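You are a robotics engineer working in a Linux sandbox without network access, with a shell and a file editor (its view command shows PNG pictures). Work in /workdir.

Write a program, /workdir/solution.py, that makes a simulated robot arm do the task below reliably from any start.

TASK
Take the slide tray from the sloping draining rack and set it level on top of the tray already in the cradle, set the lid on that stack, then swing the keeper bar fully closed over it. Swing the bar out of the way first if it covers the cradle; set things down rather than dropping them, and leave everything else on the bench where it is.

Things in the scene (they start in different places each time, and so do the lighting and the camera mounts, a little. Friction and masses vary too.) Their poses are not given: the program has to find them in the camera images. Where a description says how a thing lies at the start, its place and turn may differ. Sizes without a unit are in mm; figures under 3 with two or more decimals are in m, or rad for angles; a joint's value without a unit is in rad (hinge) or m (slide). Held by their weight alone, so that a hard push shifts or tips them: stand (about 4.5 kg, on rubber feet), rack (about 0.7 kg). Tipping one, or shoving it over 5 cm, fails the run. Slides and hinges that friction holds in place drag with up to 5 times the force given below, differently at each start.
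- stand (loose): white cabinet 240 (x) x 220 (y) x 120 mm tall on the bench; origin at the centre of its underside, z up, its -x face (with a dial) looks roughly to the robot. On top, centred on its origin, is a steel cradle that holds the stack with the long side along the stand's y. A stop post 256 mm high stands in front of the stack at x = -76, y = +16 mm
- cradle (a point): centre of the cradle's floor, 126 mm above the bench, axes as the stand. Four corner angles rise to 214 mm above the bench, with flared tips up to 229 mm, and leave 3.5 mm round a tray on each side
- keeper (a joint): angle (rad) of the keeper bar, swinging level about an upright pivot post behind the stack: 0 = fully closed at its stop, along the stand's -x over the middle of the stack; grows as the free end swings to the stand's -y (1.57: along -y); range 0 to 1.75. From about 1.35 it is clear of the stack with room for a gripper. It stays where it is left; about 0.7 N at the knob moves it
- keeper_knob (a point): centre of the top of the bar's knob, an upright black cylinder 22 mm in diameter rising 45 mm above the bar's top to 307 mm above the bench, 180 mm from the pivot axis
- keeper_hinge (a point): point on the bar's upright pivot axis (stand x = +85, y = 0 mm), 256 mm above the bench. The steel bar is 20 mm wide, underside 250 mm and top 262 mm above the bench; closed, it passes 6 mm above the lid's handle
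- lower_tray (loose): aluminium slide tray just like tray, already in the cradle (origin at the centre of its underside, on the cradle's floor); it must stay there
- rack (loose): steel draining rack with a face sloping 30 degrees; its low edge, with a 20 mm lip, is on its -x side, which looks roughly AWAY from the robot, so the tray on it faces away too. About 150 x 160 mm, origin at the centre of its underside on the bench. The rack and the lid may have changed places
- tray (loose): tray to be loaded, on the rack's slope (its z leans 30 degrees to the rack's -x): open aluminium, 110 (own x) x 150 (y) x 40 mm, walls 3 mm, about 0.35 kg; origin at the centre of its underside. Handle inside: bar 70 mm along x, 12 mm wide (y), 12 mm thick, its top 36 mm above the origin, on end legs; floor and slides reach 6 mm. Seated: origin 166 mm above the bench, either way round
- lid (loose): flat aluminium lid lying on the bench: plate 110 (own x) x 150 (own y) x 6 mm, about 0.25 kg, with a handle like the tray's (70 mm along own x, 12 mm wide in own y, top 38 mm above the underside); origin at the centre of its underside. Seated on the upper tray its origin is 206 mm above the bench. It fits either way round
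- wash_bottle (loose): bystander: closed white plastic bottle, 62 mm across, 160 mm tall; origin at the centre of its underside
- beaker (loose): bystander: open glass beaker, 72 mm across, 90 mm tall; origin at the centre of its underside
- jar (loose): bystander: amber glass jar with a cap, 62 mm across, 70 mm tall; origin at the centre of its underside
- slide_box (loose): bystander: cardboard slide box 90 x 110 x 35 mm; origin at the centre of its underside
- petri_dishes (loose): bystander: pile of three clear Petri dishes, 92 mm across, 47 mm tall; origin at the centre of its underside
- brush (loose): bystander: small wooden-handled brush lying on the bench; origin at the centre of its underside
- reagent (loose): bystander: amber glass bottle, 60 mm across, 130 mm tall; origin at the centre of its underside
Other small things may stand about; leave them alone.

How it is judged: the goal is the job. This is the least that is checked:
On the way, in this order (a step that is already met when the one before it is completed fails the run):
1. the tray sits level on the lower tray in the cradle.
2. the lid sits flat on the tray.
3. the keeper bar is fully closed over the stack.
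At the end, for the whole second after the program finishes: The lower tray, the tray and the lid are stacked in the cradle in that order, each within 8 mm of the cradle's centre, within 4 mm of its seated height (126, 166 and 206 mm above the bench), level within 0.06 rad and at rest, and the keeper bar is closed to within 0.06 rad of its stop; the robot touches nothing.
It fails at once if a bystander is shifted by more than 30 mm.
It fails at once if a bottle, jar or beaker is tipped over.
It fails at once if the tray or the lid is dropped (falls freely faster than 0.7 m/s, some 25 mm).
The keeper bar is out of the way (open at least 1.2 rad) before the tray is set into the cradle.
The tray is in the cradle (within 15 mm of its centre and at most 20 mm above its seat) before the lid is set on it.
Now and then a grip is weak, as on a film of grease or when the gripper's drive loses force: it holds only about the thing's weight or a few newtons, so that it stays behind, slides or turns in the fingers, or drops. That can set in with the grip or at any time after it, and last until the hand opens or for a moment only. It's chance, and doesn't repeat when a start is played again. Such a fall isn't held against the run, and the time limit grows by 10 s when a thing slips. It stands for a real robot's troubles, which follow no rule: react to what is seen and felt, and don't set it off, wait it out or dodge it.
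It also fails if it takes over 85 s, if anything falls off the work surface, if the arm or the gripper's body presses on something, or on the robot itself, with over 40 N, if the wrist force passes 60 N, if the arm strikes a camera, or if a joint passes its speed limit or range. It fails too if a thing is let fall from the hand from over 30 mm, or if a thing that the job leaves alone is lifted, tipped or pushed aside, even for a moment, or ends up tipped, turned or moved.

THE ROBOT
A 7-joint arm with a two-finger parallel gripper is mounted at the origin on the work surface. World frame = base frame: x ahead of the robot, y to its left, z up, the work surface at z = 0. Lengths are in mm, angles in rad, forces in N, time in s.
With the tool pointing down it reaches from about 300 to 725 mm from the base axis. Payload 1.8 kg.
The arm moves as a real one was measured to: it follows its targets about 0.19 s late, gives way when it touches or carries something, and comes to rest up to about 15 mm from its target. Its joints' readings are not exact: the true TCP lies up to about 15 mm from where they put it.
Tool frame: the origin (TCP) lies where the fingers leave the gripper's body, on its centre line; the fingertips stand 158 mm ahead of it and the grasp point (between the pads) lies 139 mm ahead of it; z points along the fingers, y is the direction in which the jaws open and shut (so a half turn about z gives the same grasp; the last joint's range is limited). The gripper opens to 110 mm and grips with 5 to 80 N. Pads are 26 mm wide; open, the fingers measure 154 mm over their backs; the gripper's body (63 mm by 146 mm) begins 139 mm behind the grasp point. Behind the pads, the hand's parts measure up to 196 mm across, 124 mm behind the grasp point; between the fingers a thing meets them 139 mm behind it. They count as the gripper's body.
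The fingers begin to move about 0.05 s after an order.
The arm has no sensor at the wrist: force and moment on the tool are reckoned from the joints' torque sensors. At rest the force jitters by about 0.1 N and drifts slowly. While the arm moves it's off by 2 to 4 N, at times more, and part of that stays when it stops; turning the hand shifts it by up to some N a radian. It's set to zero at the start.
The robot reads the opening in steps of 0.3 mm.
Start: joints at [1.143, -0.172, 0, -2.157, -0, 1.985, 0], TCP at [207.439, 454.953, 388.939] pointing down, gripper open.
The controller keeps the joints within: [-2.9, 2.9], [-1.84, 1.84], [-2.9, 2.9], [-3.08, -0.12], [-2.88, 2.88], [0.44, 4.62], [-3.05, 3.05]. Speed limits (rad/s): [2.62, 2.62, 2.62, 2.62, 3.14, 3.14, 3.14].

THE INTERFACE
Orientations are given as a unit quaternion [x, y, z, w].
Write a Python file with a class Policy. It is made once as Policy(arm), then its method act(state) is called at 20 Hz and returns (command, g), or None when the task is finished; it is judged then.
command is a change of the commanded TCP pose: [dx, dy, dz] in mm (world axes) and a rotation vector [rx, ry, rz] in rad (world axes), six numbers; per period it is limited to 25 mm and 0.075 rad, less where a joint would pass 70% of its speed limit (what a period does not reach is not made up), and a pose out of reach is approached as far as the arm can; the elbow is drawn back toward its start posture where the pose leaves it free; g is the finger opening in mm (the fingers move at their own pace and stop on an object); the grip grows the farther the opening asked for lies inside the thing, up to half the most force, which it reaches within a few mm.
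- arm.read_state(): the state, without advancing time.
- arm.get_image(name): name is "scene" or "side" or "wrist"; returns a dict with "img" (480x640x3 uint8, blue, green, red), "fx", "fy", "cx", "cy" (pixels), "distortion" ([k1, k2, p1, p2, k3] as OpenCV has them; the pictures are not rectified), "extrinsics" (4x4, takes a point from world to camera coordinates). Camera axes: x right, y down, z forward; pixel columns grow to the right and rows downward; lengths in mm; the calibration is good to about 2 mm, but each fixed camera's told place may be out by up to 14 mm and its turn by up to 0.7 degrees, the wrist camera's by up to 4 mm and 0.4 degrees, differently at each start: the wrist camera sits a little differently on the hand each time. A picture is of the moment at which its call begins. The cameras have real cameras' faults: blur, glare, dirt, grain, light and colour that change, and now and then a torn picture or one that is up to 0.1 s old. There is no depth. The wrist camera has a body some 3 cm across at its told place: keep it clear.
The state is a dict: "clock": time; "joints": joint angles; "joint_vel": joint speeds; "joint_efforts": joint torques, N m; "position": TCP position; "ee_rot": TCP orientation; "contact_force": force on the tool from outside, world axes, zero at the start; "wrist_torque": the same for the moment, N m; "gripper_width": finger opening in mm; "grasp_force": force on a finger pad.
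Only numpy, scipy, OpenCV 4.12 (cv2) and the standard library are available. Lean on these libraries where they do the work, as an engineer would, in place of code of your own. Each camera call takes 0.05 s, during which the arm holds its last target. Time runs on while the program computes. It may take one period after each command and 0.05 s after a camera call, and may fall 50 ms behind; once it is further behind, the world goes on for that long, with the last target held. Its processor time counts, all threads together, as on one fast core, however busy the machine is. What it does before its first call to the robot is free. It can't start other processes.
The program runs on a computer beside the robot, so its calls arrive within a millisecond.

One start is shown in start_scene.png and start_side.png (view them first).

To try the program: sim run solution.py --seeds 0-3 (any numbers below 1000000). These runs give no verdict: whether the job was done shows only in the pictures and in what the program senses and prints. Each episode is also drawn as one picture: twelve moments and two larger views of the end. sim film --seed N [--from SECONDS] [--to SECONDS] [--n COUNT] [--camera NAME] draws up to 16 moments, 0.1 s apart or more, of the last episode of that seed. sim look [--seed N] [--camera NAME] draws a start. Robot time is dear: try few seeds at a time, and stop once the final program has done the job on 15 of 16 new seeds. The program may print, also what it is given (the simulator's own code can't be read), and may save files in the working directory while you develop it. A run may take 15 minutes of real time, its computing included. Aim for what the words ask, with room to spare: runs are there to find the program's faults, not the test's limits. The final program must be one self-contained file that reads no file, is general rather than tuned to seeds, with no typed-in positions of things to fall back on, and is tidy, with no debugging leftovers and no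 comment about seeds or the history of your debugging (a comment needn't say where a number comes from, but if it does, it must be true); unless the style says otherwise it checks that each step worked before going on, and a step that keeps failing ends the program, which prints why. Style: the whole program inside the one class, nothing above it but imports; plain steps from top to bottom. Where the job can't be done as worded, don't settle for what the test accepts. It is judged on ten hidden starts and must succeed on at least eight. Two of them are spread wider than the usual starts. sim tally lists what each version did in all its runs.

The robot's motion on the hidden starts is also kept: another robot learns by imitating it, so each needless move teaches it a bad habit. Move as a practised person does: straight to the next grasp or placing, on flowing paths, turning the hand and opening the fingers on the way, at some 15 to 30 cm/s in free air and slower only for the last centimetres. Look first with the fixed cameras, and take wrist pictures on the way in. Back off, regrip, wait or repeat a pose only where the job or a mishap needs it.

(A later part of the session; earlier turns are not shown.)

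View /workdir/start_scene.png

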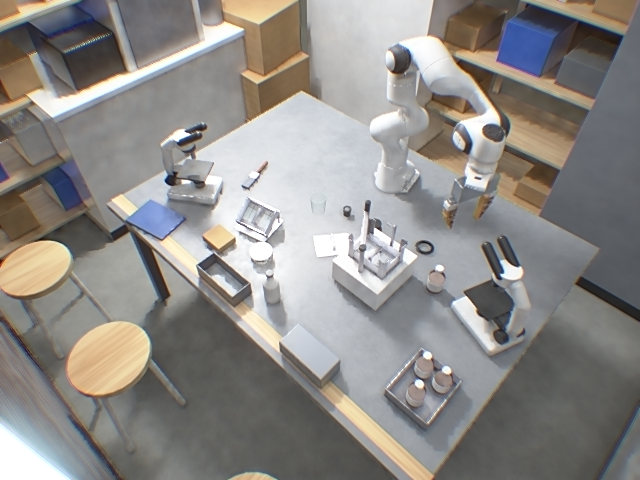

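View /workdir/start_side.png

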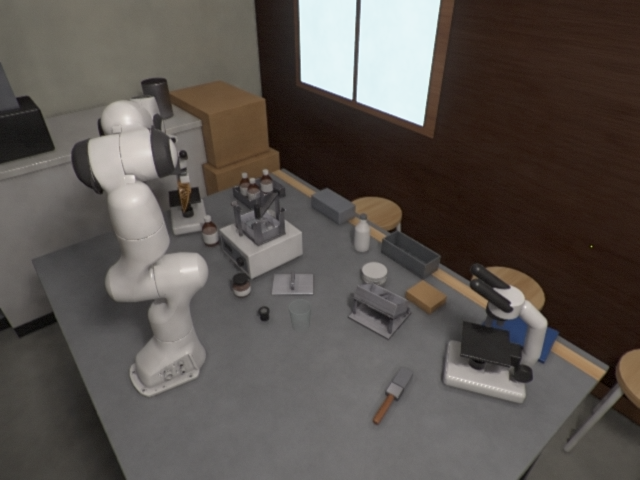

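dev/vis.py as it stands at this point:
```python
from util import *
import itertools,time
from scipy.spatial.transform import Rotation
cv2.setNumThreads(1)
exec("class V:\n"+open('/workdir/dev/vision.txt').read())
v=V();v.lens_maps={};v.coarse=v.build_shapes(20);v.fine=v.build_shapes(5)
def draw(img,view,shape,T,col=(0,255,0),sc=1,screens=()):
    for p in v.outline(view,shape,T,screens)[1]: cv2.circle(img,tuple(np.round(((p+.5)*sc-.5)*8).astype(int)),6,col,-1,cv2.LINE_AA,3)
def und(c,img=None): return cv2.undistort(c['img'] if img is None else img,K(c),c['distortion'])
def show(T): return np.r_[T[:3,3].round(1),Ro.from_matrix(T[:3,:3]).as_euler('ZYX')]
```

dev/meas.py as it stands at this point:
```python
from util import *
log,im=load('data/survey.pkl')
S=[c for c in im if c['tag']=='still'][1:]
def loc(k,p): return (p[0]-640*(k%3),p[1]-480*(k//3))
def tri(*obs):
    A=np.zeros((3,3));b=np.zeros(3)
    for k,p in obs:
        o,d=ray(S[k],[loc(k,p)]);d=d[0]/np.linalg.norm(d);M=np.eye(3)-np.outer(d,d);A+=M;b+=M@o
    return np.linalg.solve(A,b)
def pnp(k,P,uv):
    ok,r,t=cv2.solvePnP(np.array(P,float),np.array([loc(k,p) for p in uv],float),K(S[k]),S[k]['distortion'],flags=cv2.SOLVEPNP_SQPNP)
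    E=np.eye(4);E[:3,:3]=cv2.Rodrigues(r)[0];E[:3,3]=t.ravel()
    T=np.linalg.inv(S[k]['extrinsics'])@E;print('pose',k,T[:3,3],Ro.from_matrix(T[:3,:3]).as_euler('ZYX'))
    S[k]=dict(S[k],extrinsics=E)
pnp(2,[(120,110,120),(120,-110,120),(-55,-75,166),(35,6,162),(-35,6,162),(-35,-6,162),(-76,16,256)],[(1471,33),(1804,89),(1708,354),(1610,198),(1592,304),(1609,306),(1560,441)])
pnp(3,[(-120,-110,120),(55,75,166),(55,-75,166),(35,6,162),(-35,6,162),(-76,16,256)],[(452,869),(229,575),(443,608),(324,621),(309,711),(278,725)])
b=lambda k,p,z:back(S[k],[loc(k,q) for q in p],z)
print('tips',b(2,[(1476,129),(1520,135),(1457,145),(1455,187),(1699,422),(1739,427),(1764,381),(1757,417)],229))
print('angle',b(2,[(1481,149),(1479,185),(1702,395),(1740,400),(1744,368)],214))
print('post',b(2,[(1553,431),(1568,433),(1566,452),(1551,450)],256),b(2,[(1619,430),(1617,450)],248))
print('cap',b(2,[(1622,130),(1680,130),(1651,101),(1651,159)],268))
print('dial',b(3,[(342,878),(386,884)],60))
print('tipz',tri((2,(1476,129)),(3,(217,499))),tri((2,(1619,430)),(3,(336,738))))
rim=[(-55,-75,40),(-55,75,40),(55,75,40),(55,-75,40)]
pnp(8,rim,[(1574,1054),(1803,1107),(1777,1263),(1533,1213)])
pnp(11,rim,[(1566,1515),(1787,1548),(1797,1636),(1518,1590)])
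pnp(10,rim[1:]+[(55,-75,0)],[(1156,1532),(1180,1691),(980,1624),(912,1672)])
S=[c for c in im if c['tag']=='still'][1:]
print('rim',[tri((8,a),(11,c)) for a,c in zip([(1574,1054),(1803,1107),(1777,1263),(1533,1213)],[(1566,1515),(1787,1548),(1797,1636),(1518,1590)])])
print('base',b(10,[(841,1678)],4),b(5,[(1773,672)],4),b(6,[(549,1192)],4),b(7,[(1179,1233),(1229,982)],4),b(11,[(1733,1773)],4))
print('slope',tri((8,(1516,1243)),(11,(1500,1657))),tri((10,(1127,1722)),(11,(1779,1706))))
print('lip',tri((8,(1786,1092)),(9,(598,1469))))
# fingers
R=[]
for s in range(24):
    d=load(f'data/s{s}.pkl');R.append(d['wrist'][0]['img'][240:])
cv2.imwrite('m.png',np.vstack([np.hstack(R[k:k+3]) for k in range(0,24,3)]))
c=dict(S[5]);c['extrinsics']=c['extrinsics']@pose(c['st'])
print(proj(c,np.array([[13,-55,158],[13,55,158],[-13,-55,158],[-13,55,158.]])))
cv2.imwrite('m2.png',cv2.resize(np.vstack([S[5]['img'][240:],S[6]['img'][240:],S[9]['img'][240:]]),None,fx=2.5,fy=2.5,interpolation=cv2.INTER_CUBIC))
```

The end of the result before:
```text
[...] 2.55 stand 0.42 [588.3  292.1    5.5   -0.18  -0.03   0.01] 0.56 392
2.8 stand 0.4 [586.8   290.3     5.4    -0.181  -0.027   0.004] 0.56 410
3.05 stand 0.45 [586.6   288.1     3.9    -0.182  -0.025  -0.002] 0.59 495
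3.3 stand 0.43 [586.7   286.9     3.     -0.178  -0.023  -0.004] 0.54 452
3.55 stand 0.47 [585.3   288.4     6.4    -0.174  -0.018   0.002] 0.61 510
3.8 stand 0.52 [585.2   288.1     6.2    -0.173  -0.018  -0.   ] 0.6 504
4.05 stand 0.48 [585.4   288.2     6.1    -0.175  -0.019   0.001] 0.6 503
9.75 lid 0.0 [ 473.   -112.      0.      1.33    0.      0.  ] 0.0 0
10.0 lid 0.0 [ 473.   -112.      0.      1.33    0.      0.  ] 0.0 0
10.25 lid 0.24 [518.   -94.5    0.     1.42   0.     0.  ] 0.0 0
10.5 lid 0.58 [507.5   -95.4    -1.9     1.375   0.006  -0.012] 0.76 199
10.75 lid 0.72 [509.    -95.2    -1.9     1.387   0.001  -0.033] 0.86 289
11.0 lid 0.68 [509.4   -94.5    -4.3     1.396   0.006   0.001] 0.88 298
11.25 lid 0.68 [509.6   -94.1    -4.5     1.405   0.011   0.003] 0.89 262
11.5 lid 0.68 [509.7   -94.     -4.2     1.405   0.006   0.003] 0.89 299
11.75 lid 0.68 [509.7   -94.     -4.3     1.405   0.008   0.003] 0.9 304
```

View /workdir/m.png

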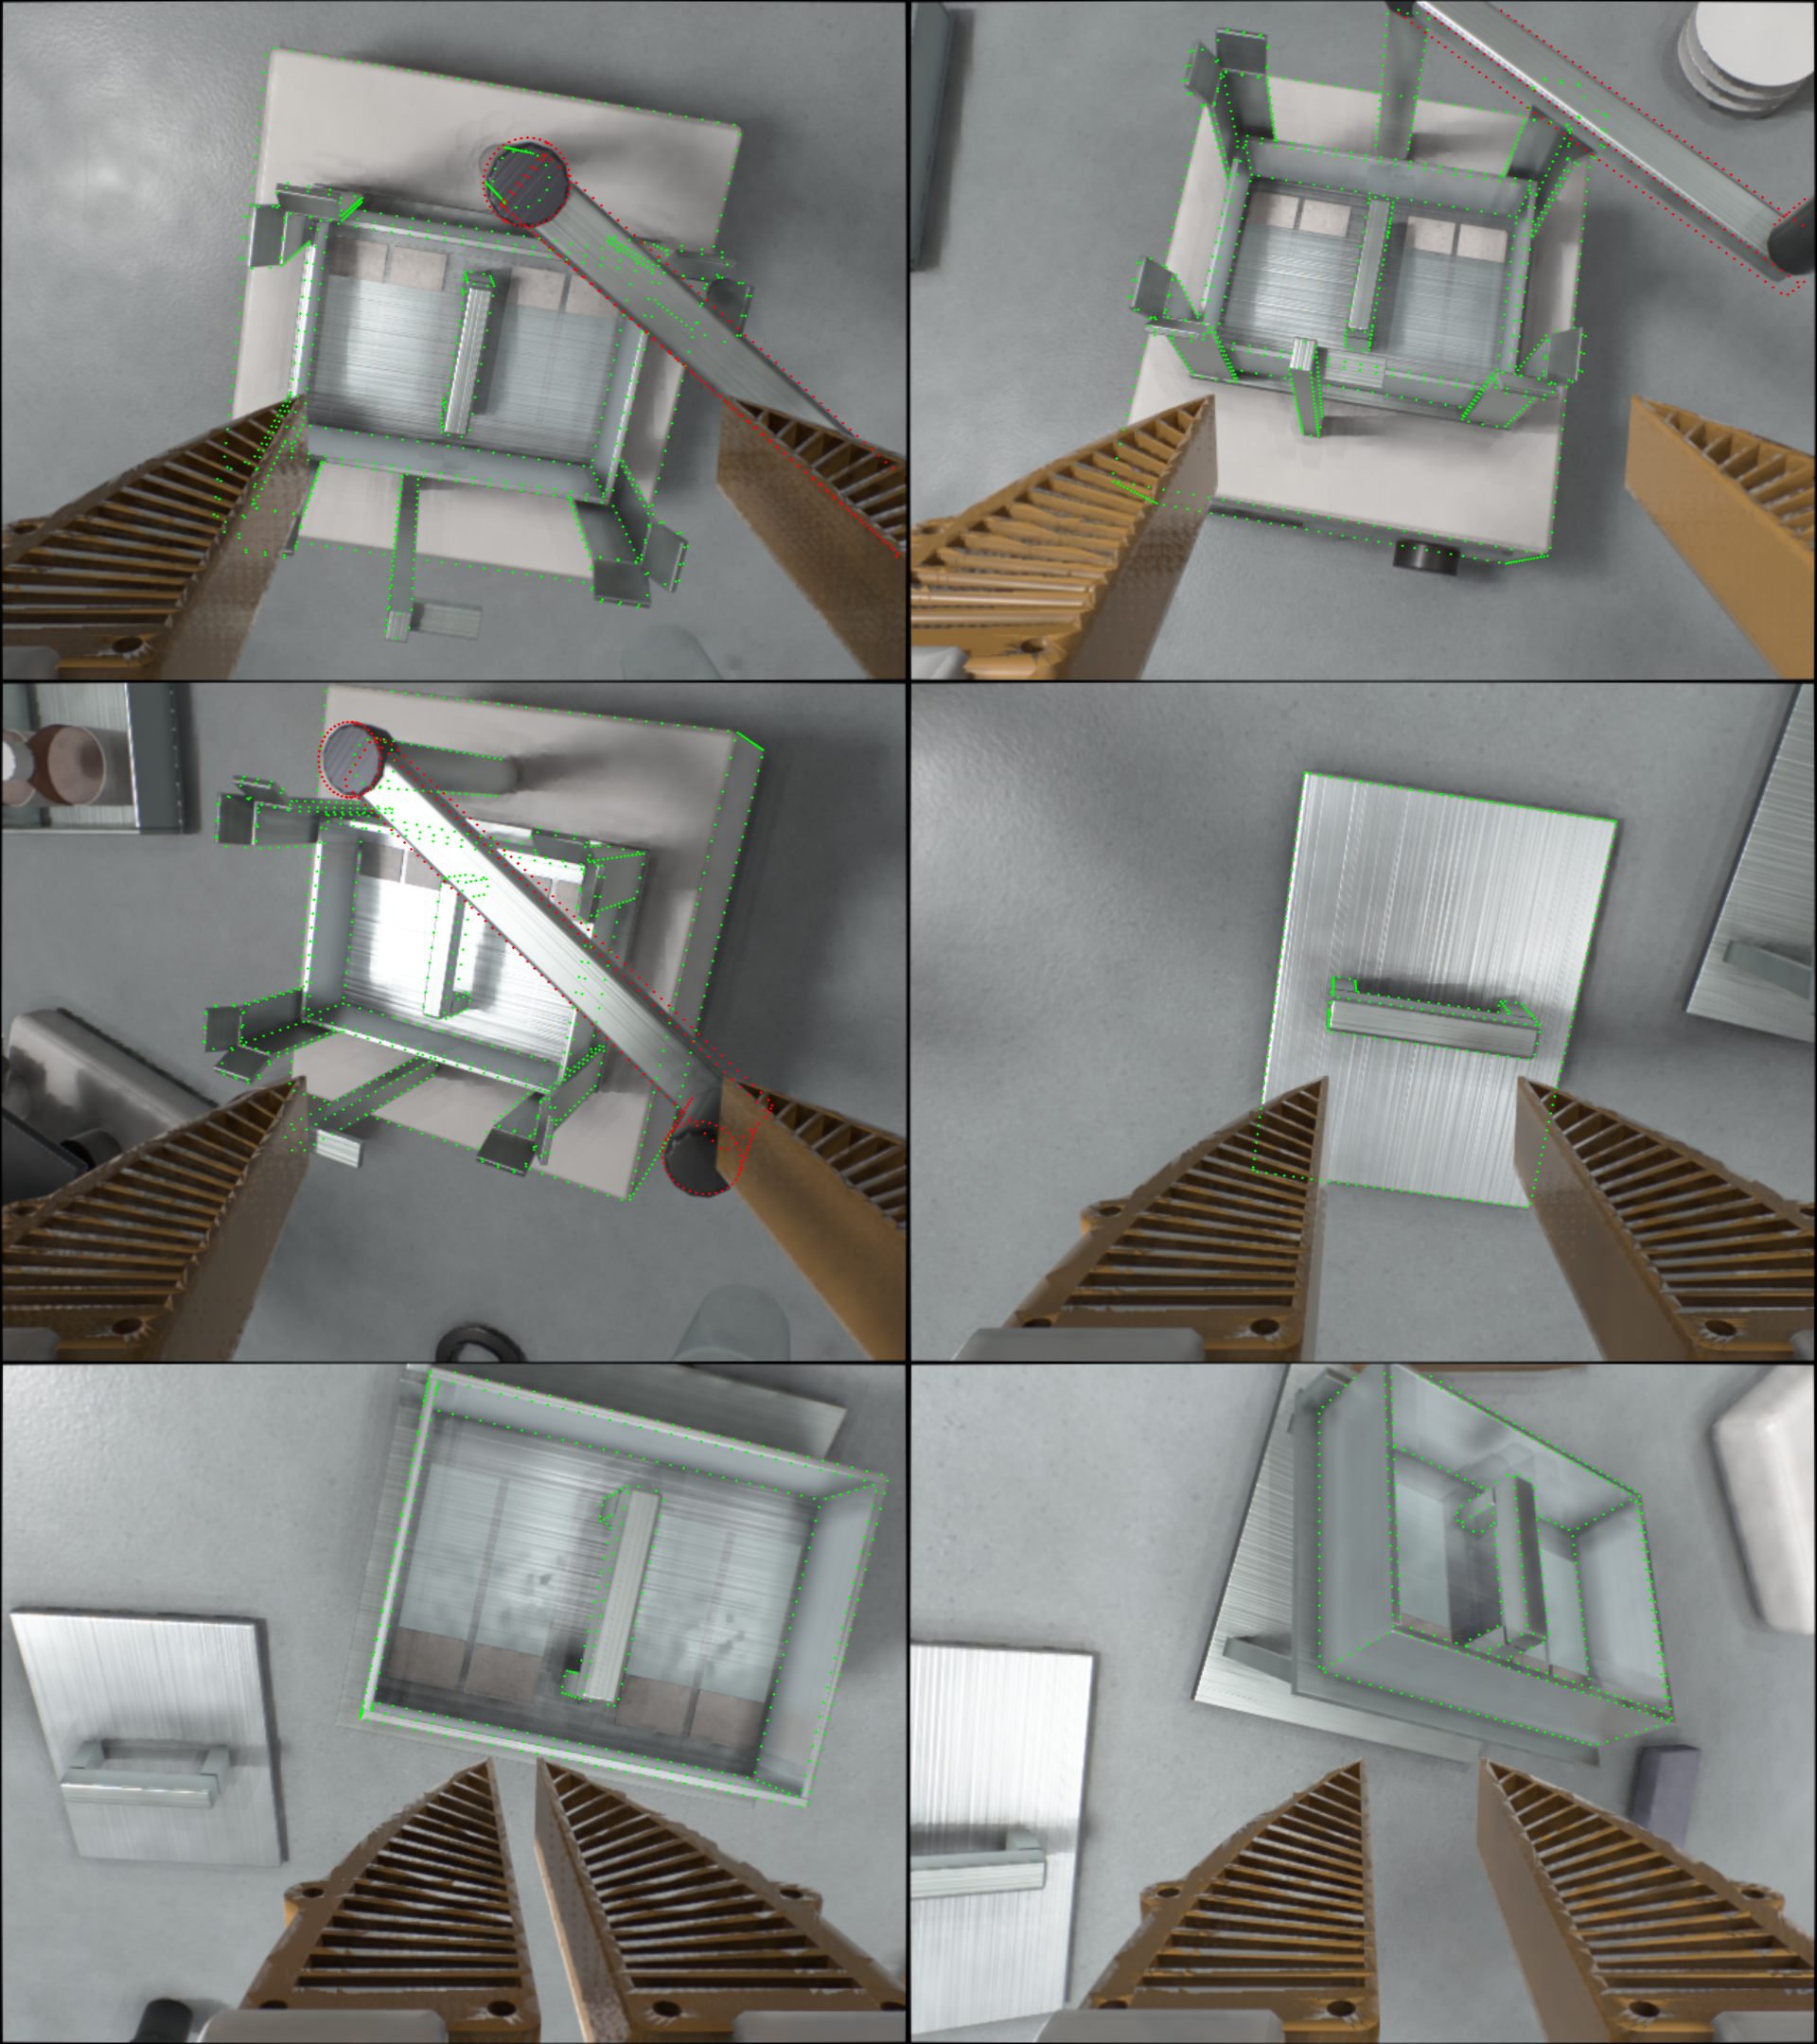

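```bash
cd /workdir; sed -i 's/(0, 0, 13, 262, 268)/(0, 0, 12, 262, 268)/; s/box((-190, 0), (-10, 10)/box((-188, -10), (-9.5, 9.5)/' dev/vision.txt; cat > dev/t2.py <<'E'
from vis import *
import sys
from multiprocessing import Pool
def one(s):
    d=load(f'data/s{s}.pkl');t=time.process_time()
    views=[v.develop(d[n]) for n in('scene','side')]
    a=v.search_bench(views,'stand',0,0,np.arange(-1.5,.91,.12));t1=time.process_time()
    A=np.arange(-.0,1.76,.02);sc=np.mean([[v.match(w,v.coarse['bar'],v.bar_pose(T,x))[0] for x in A] for w,T in zip(views,a[2])],0);ang=A[sc.argmax()]
    b=v.search_bench(views,'tray',55,-.5236,np.pi+np.arange(-1.05,1.06,.15),[(a[1][:3,3],170)]);t2=time.process_time()
    c=v.search_bench(views,'lid',0,0,np.arange(0,np.pi,np.pi/20),[(a[1][:3,3],160),(b[1][:3,3],110)]);t3=time.process_time()
    txt=f'{s} '+' | '.join(f'{r[0]:.2f} {show(r[1])[[0,1,3]]} d{np.linalg.norm(v.between(*r[2])[:3]):.0f} rel{v.wrap(v.heading(r[1])-np.arctan2(r[1][1,3],r[1][0,3])):.2f} r{np.hypot(*r[1][:2,3]):.0f}' for r in(a,b,c))+f' bar {ang:.2f} {sc.max():.2f} {sc[abs(A-ang)>.15].max():.2f} {np.diff([t,t1,t2,t3]).round(1)}'
    I=cv2.resize(und(d['scene'][0]),None,fx=2,fy=2)
    for n,r in zip(('stand','tray','lid'),(a,b,c)): draw(I,views[0],v.coarse[n],r[2][0],sc=2)
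    draw(I,views[0],v.coarse['bar'],v.bar_pose(a[2][0],ang),(0,0,255),2)
    return txt,I[330:650,400:880]
R=Pool(4).map(one,range(int(sys.argv[1]),int(sys.argv[2])))
for t,_ in R: print(t)
cv2.imwrite('m.png',np.vstack([np.hstack([r[1] for r in R[k:k+4]]) for k in range(0,len(R),4)]))
E
export OMP_NUM_THREADS=1; python3 dev/t2.py 0 24
```

View /workdir/m.png

```text
0 0.42 [530.    211.5    -0.271] d21 rel-0.65 r571 | 0.44 [ 486.    -169.       2.542] d18 rel2.88 r515 | 0.50 [ 569.    -369.5      1.408] d11 rel1.98 r678 bar 1.40 0.37 0.24 [0.7 0.2 0.2]
1 0.35 [503.5   350.5     0.087] d44 rel-0.52 r613 | 0.44 [ 613.5   -261.5     -3.119] d51 rel-2.72 r667 | 0.46 [559.5    31.      0.243] d50 rel0.19 r560 bar 0.92 0.34 0.13 [0.8 0.2 0.2]
2 0.39 [542.5   239.5    -0.213] d13 rel-0.63 r593 | 0.52 [633.5     0.      3.044] d12 rel3.04 r634 | 0.64 [ 435.5   -273.       2.377] d20 rel2.94 r514 bar 0.70 0.41 0.23 [0.8 0.2 0.2]
3 0.37 [472.    392.5    -0.033] d19 rel-0.73 r614 | 0.49 [ 540.    -133.5      2.617] d28 rel2.86 r556 | 0.62 [ 441.5   -429.       0.148] d11 rel0.92 r616 bar 1.18 0.35 0.21 [0.8 0.2 0.2]
4 0.35 [554.    368.5    -0.153] d27 rel-0.74 r665 | 0.52 [484.     70.5     3.111] d19 rel2.97 r489 | 0.53 [ 419.   -252.5    -0.01] d28 rel0.53 r489 bar 0.90 0.33 0.32 [0.7 0.2 0.2]
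5 0.37 [473.5   363.     -0.213] d7 rel-0.87 r597 | 0.38 [ 539.5   -254.5      2.939] d9 rel-2.90 r597 | 0.53 [479.    -48.5     1.088] d7 rel1.19 r481 bar 0.52 0.33 0.21 [0.7 0.2 0.2]
6 0.37 [518.    290.5    -0.108] d21 rel-0.62 r594 | 0.38 [482.    -11.     -2.871] d13 rel-2.85 r482 | 0.50 [ 643.5   -283.5      2.304] d15 rel2.72 r703 bar 1.36 0.27 0.19 [0.7 0.2 0.2]
7 0.41 [477.    321.5    -0.183] d7 rel-0.78 r575 | 0.49 [ 480.5   -408.       2.984] d3 rel-2.60 r630 | 0.47 [ 467.    -144.5      1.204] d7 rel1.50 r489 bar 1.22 0.42 0.25 [0.7 0.2 0.2]
8 0.36 [506.5   209.5     0.029] d34 rel-0.36 r548 | 0.43 [442.    -52.5     2.587] d58 rel2.70 r445 | 0.41 [ 719.5   -358.5     -0.367] d15 rel0.10 r804 bar 0.90 0.29 0.19 [0.6 0.2 0.2]
9 0.36 [465.5   272.      0.027] d24 rel-0.50 r539 | 0.34 [245.    541.     -1.813] d31 rel-2.96 r594 | 0.52 [ 513.    -358.5      0.148] d34 rel0.76 r626 bar 1.20 0.43 0.34 [0.6 0.2 0.2]
10 0.36 [434.5   389.5    -0.228] d40 rel-0.96 r584 | 0.49 [ 507.    -429.5      2.549] d16 rel-3.03 r664 | 0.60 [434.    -20.5     0.119] d30 rel0.17 r434 bar 1.12 0.32 0.17 [0.7 0.2 0.2]
11 0.35 [541.5   399.5    -0.183] d17 rel-0.82 r673 | 0.41 [ 601.    -196.       3.014] d40 rel-2.95 r632 | 0.46 [578.    -1.5    1.84] d12 rel1.84 r578 bar 0.82 0.37 0.16 [0.7 0.2 0.2]
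12 0.38 [457.    315.     -0.168] d35 rel-0.77 r555 | 0.39 [ 597.5   -195.       2.894] d34 rel-3.07 r629 | 0.54 [578.5    44.     -3.062] d30 rel-3.14 r580 bar 1.16 0.34 0.16 [0.7 0.2 0.2]
13 0.41 [561.    294.5    -0.168] d23 rel-0.65 r634 | 0.45 [ 544.5   -258.       2.924] d49 rel-2.92 r603 | 0.59 [494.5   -75.5     1.414] d15 rel1.57 r500 bar 1.02 0.39 0.22 [0.7 0.2 0.2]
14 0.40 [573.5   320.      0.072] d32 rel-0.44 r657 | 0.45 [ 474.    -327.5      2.804] d53 rel-2.87 r576 | 0.48 [642.    59.5    2.67] d32 rel2.58 r645 bar 0.64 0.31 0.23 [0.7 0.2 0.2]
15 0.39 [468.5   315.5    -0.228] d28 rel-0.82 r565 | 0.46 [ 468.    -209.5     -3.141] d41 rel-2.72 r513 | 0.46 [602.5    71.5     1.336] d26 rel1.22 r607 bar 0.72 0.30 0.16 [0.7 0.2 0.2]
16 0.39 [511.5   305.5    -0.123] d23 rel-0.66 r596 | 0.43 [ 535.5   -331.5      2.924] d47 rel-2.81 r630 | 0.57 [ 544.    -119.       0.148] d30 rel0.36 r557 bar 0.32 0.35 0.22 [0.6 0.2 0.2]
17 0.37 [527.5   163.5    -0.121] d34 rel-0.42 r552 | 0.43 [ 500.5   -340.5      2.984] d40 rel-2.70 r605 | 0.46 [ 426.    -103.5      0.489] d24 rel0.73 r438 bar 0.68 0.35 0.23 [0.6 0.2 0.2]
18 0.36 [554.    395.5    -0.213] d27 rel-0.83 r681 | 0.45 [ 484.5   -352.5      2.834] d52 rel-2.82 r599 | 0.57 [611.     44.      1.792] d6 rel1.72 r613 bar 1.14 0.33 0.14 [0.7 0.2 0.2]
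19 0.42 [451.    358.5    -0.228] d23 rel-0.90 r576 | 0.47 [ 532.    -402.       2.564] d12 rel-3.07 r667 | 0.66 [ 518.5   -165.5      2.019] d23 rel2.33 r544 bar 0.36 0.28 0.16 [0.7 0.2 0.2]
20 0.40 [545.5   326.5    -0.213] d43 rel-0.75 r636 | 0.47 [ 564.5   -123.5     -2.991] d55 rel-2.78 r578 | 0.62 [ 561.    -375.      -0.272] d35 rel0.32 r675 bar 0.78 0.40 0.22 [0.8 0.2 0.2]
21 0.37 [516.5   256.     -0.078] d15 rel-0.54 r576 | 0.44 [460.5   -69.5     2.557] d21 rel2.71 r466 | 0.60 [ 620.    -313.5      0.688] d3 rel1.16 r695 bar 1.06 0.48 0.20 [0.8 0.2 0.2]
22 0.39 [554.5   280.5    -0.033] d17 rel-0.50 r621 | 0.48 [ 468.    -231.      -3.021] d18 rel-2.56 r522 | 0.52 [537.5    11.      0.752] d22 rel0.73 r538 bar 1.50 0.41 0.25 [0.7 0.2 0.2]
23 0.39 [473.5   362.     -0.228] d36 rel-0.88 r596 | 0.47 [ 480.    -385.       2.714] d38 rel-2.89 r615 | 0.57 [575.    -40.5     1.585] d28 rel1.66 r576 bar 1.20 0.34 0.17 [0.7 0.2 0.2]
```

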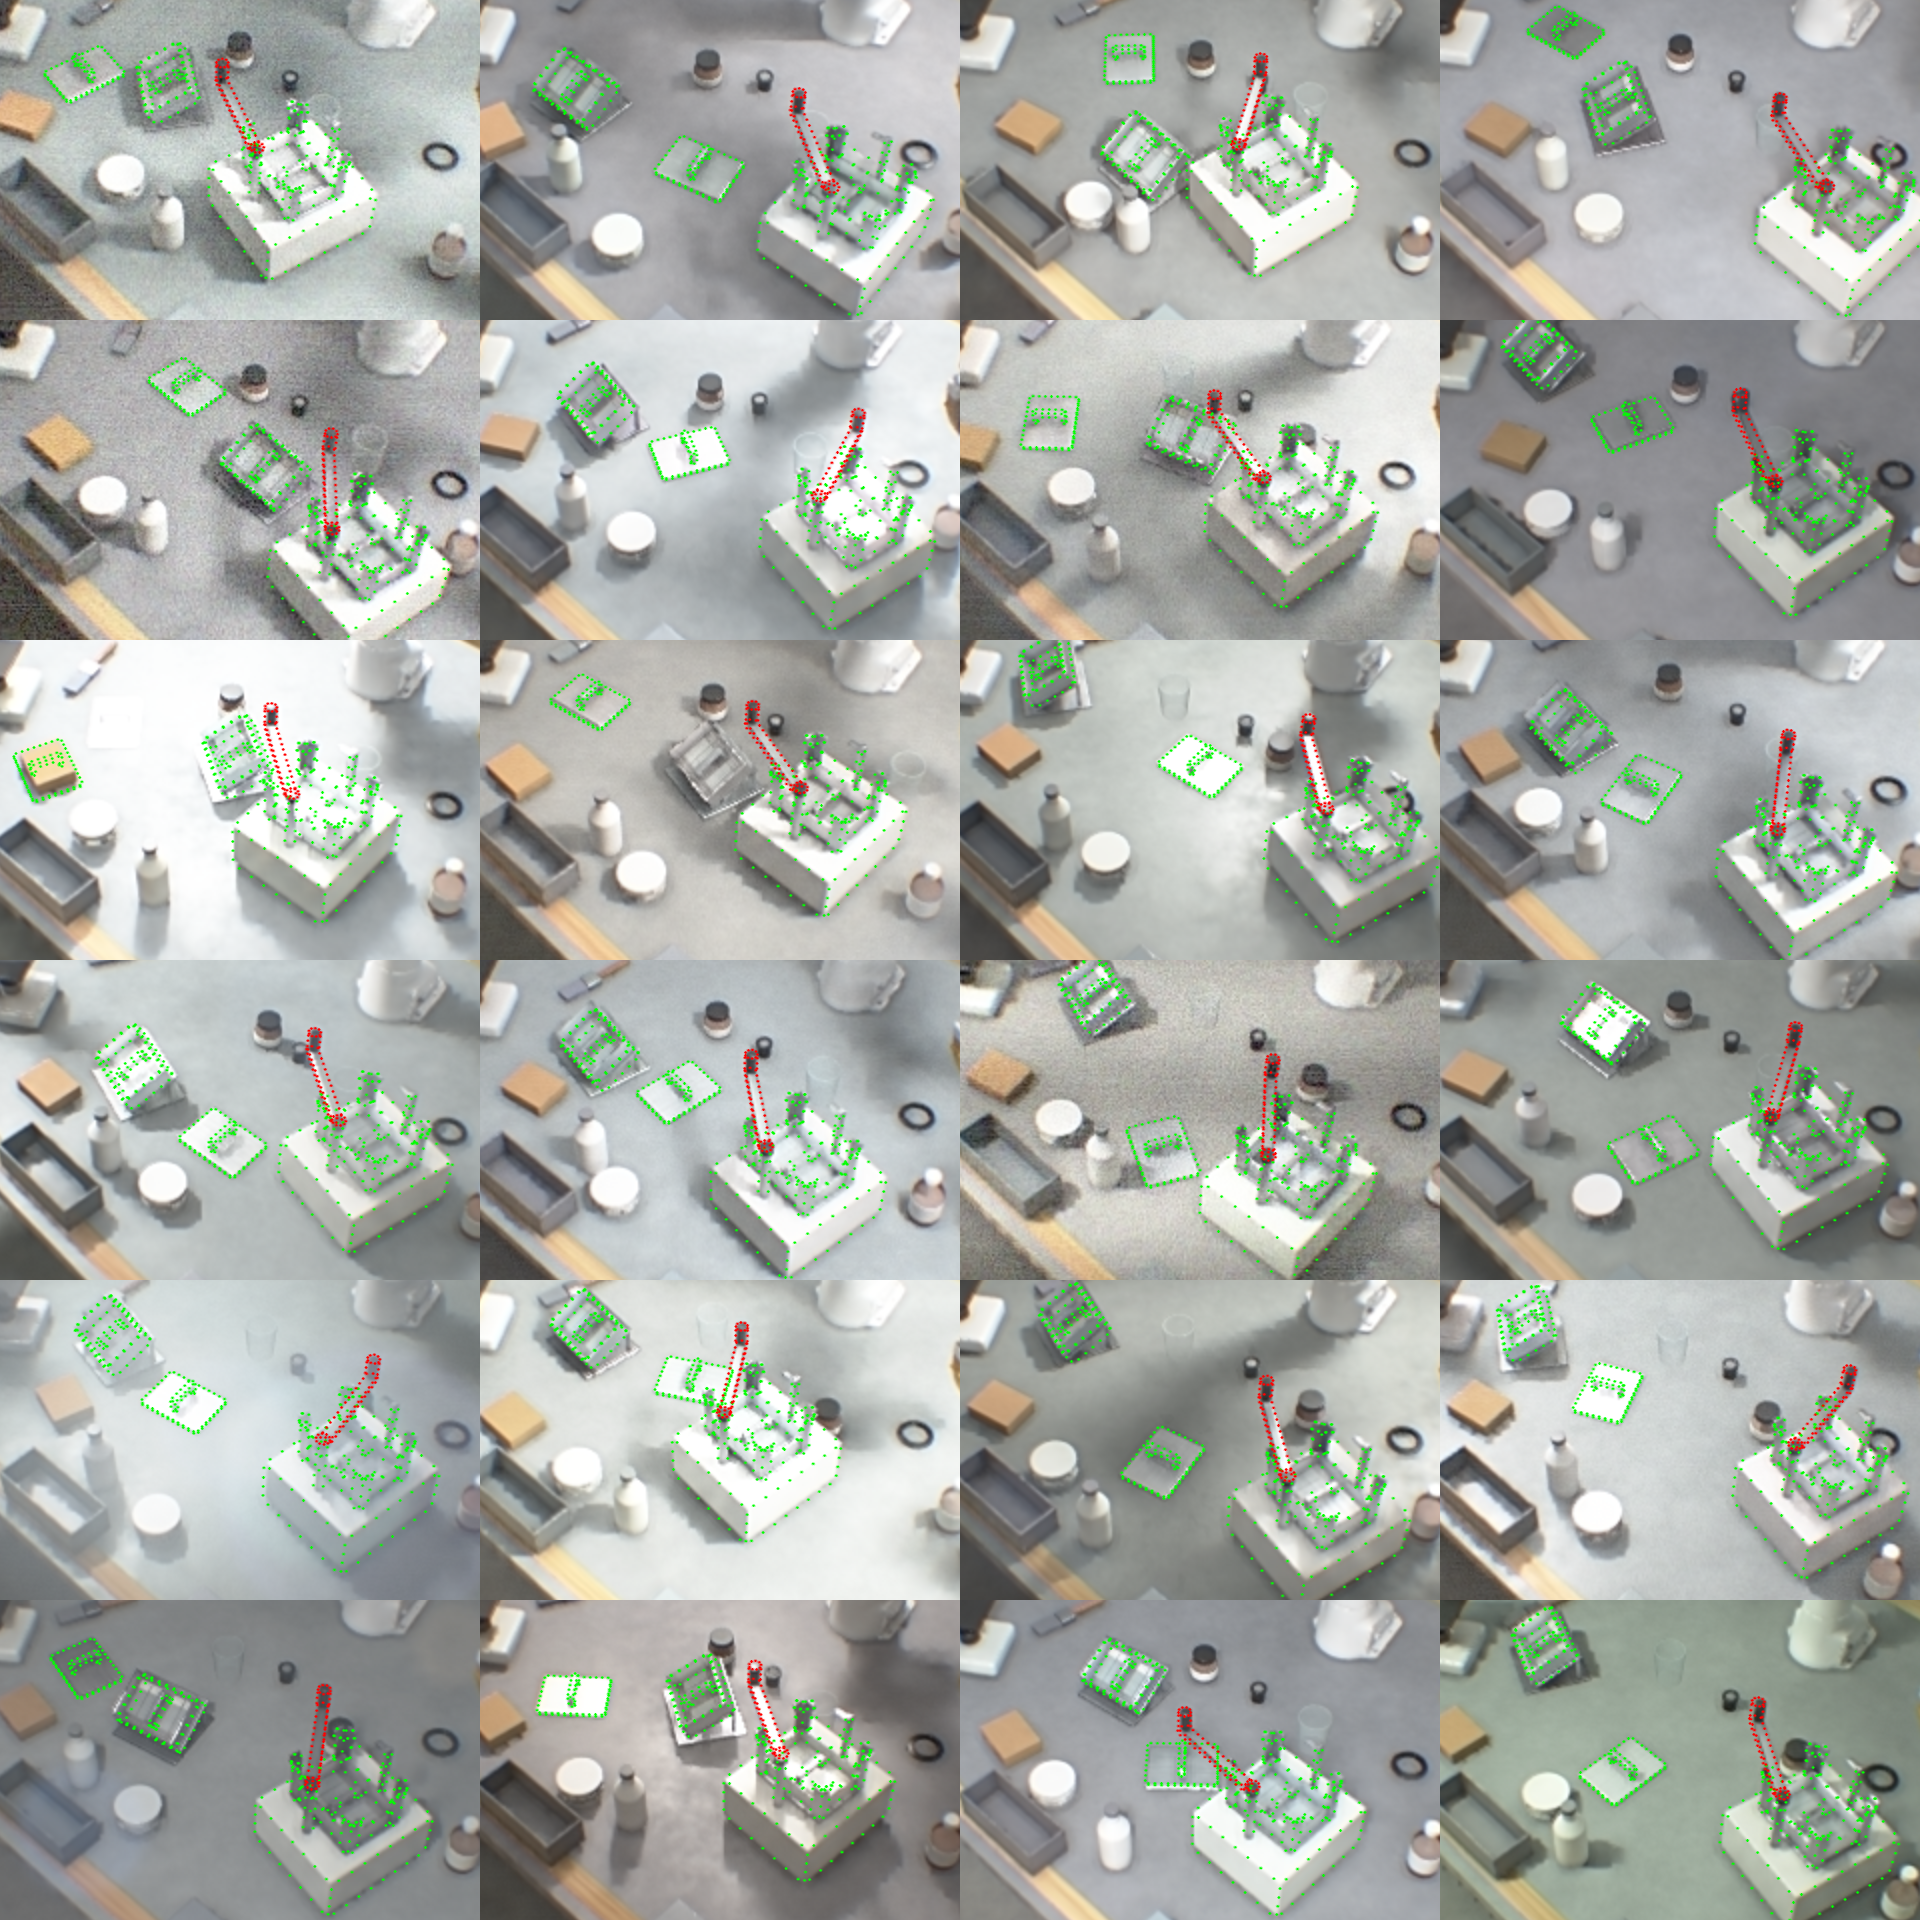

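```bash
cd /workdir; cat > dev/t3.py <<'E'
from vis import *
log,im=load('data/survey.pkl')
S=[c for c in im if c['tag']=='still'][1:]
P={8:([556.4,-290,56.8],2.879,-.503,.018),9:([590.2,-303,55.2],2.782,-.504,.028),10:([596.9,-295.4,58],2.812,-.491,-.004),11:([590,-299.7,58.4],2.793,-.506,.01)}
for k,p in P.items(): S[k]=dict(S[k],extrinsics=S[k]['extrinsics']@v.frame(*p)@v.frame(pitch=.5236))
def loc(k,p): return (p[0]-640*(k%3),p[1]-480*(k//3))
def tri(*obs):
    A=np.zeros((3,3));b=np.zeros(3)
    for k,p in obs:
        o,d=ray(S[k],[loc(k,p)]);d=d[0]/np.linalg.norm(d);M=np.eye(3)-np.outer(d,d);A+=M;b+=M@o
    x=np.linalg.solve(A,b);return x,v.frame(pitch=.5236)[:3,:3]@x
print('base near left',tri((10,(841,1678)),(11,(1507,1738))))
print('base far right',tri((8,(1786,1092)),(9,(598,1469))))
print('base far left',tri((8,(1570,1041)),(10,(915,1441))))
print('slope l',tri((8,(1516,1243)),(11,(1500,1657))),tri((10,(884,1687)),(11,(1500,1657))))
print('slope r',tri((10,(1127,1722)),(11,(1779,1706))),tri((9,(531,1752)),(11,(1779,1706))))
for z in(-46,-50,-54): print(z,back(S[10],[loc(10,(841,1678))],z),back(S[9],[loc(9,(598,1469))],z),back(S[11],[loc(11,(1733,1773))],z),back(S[8],[loc(8,(1570,1041))],z))
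cv2.imwrite('m.png',cv2.resize(np.vstack([S[10]['img'][:320,160:580],S[11]['img'][40:360,160:580]]),None,fx=3,fy=3,interpolation=cv2.INTER_CUBIC))
E
python3 dev/t3.py
```

View /workdir/m.png

```text
base near left (array([ 79.196, -83.995, -46.223]), array([ 45.474, -83.995, -79.629]))
base far right (array([-75.296,  76.442, -46.814]), array([-88.615,  76.442,  -2.894]))
base far left (array([-69.075, -81.376, -45.882]), array([-82.762, -81.376,  -5.198]))
slope l (array([ 57.248, -82.511,  34.019]), array([ 66.587, -82.511,   0.837])) (array([ 61.143, -88.35 ,  26.03 ]), array([ 65.967, -88.35 ,  -8.029]))
slope r (array([55.028, 75.658, 32.911]), array([64.111, 75.658,  0.987])) (array([54.637, 76.309, 30.435]), array([62.535, 76.309, -0.961]))
-46 [[ 77.256 -82.867 -46.   ]] [[-75.594  76.294 -46.   ]] [[ 75.227  66.976 -46.   ]] [[-72.834 -83.368 -46.   ]]
-50 [[ 77.772 -81.007 -50.   ]] [[-74.897  78.121 -50.   ]] [[ 74.074  67.563 -50.   ]] [[-72.916 -83.641 -50.   ]]
-54 [[ 78.289 -79.147 -54.   ]] [[-74.199  79.947 -54.   ]] [[ 72.922  68.15  -54.   ]] [[-72.998 -83.913 -54.   ]]
```

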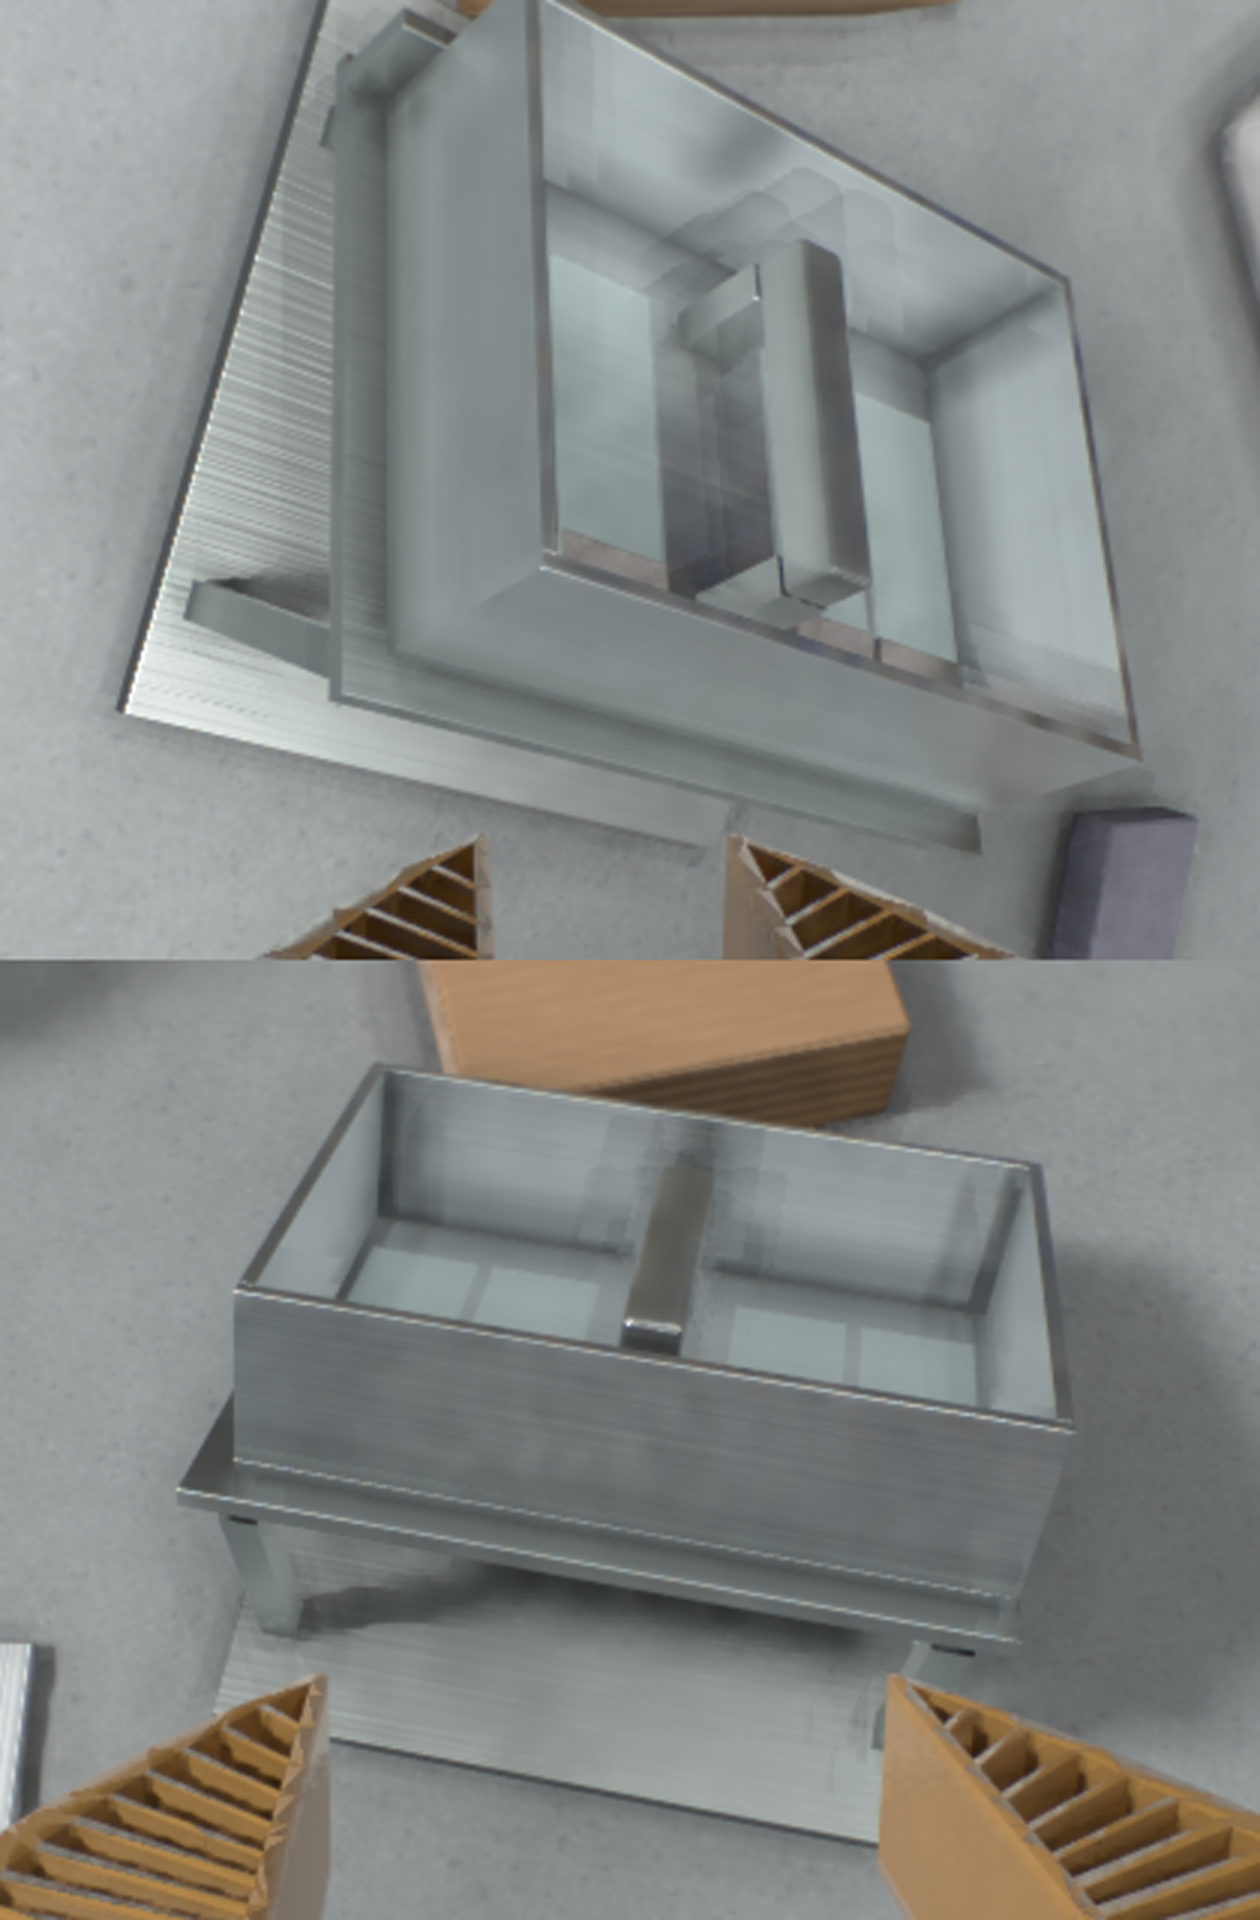

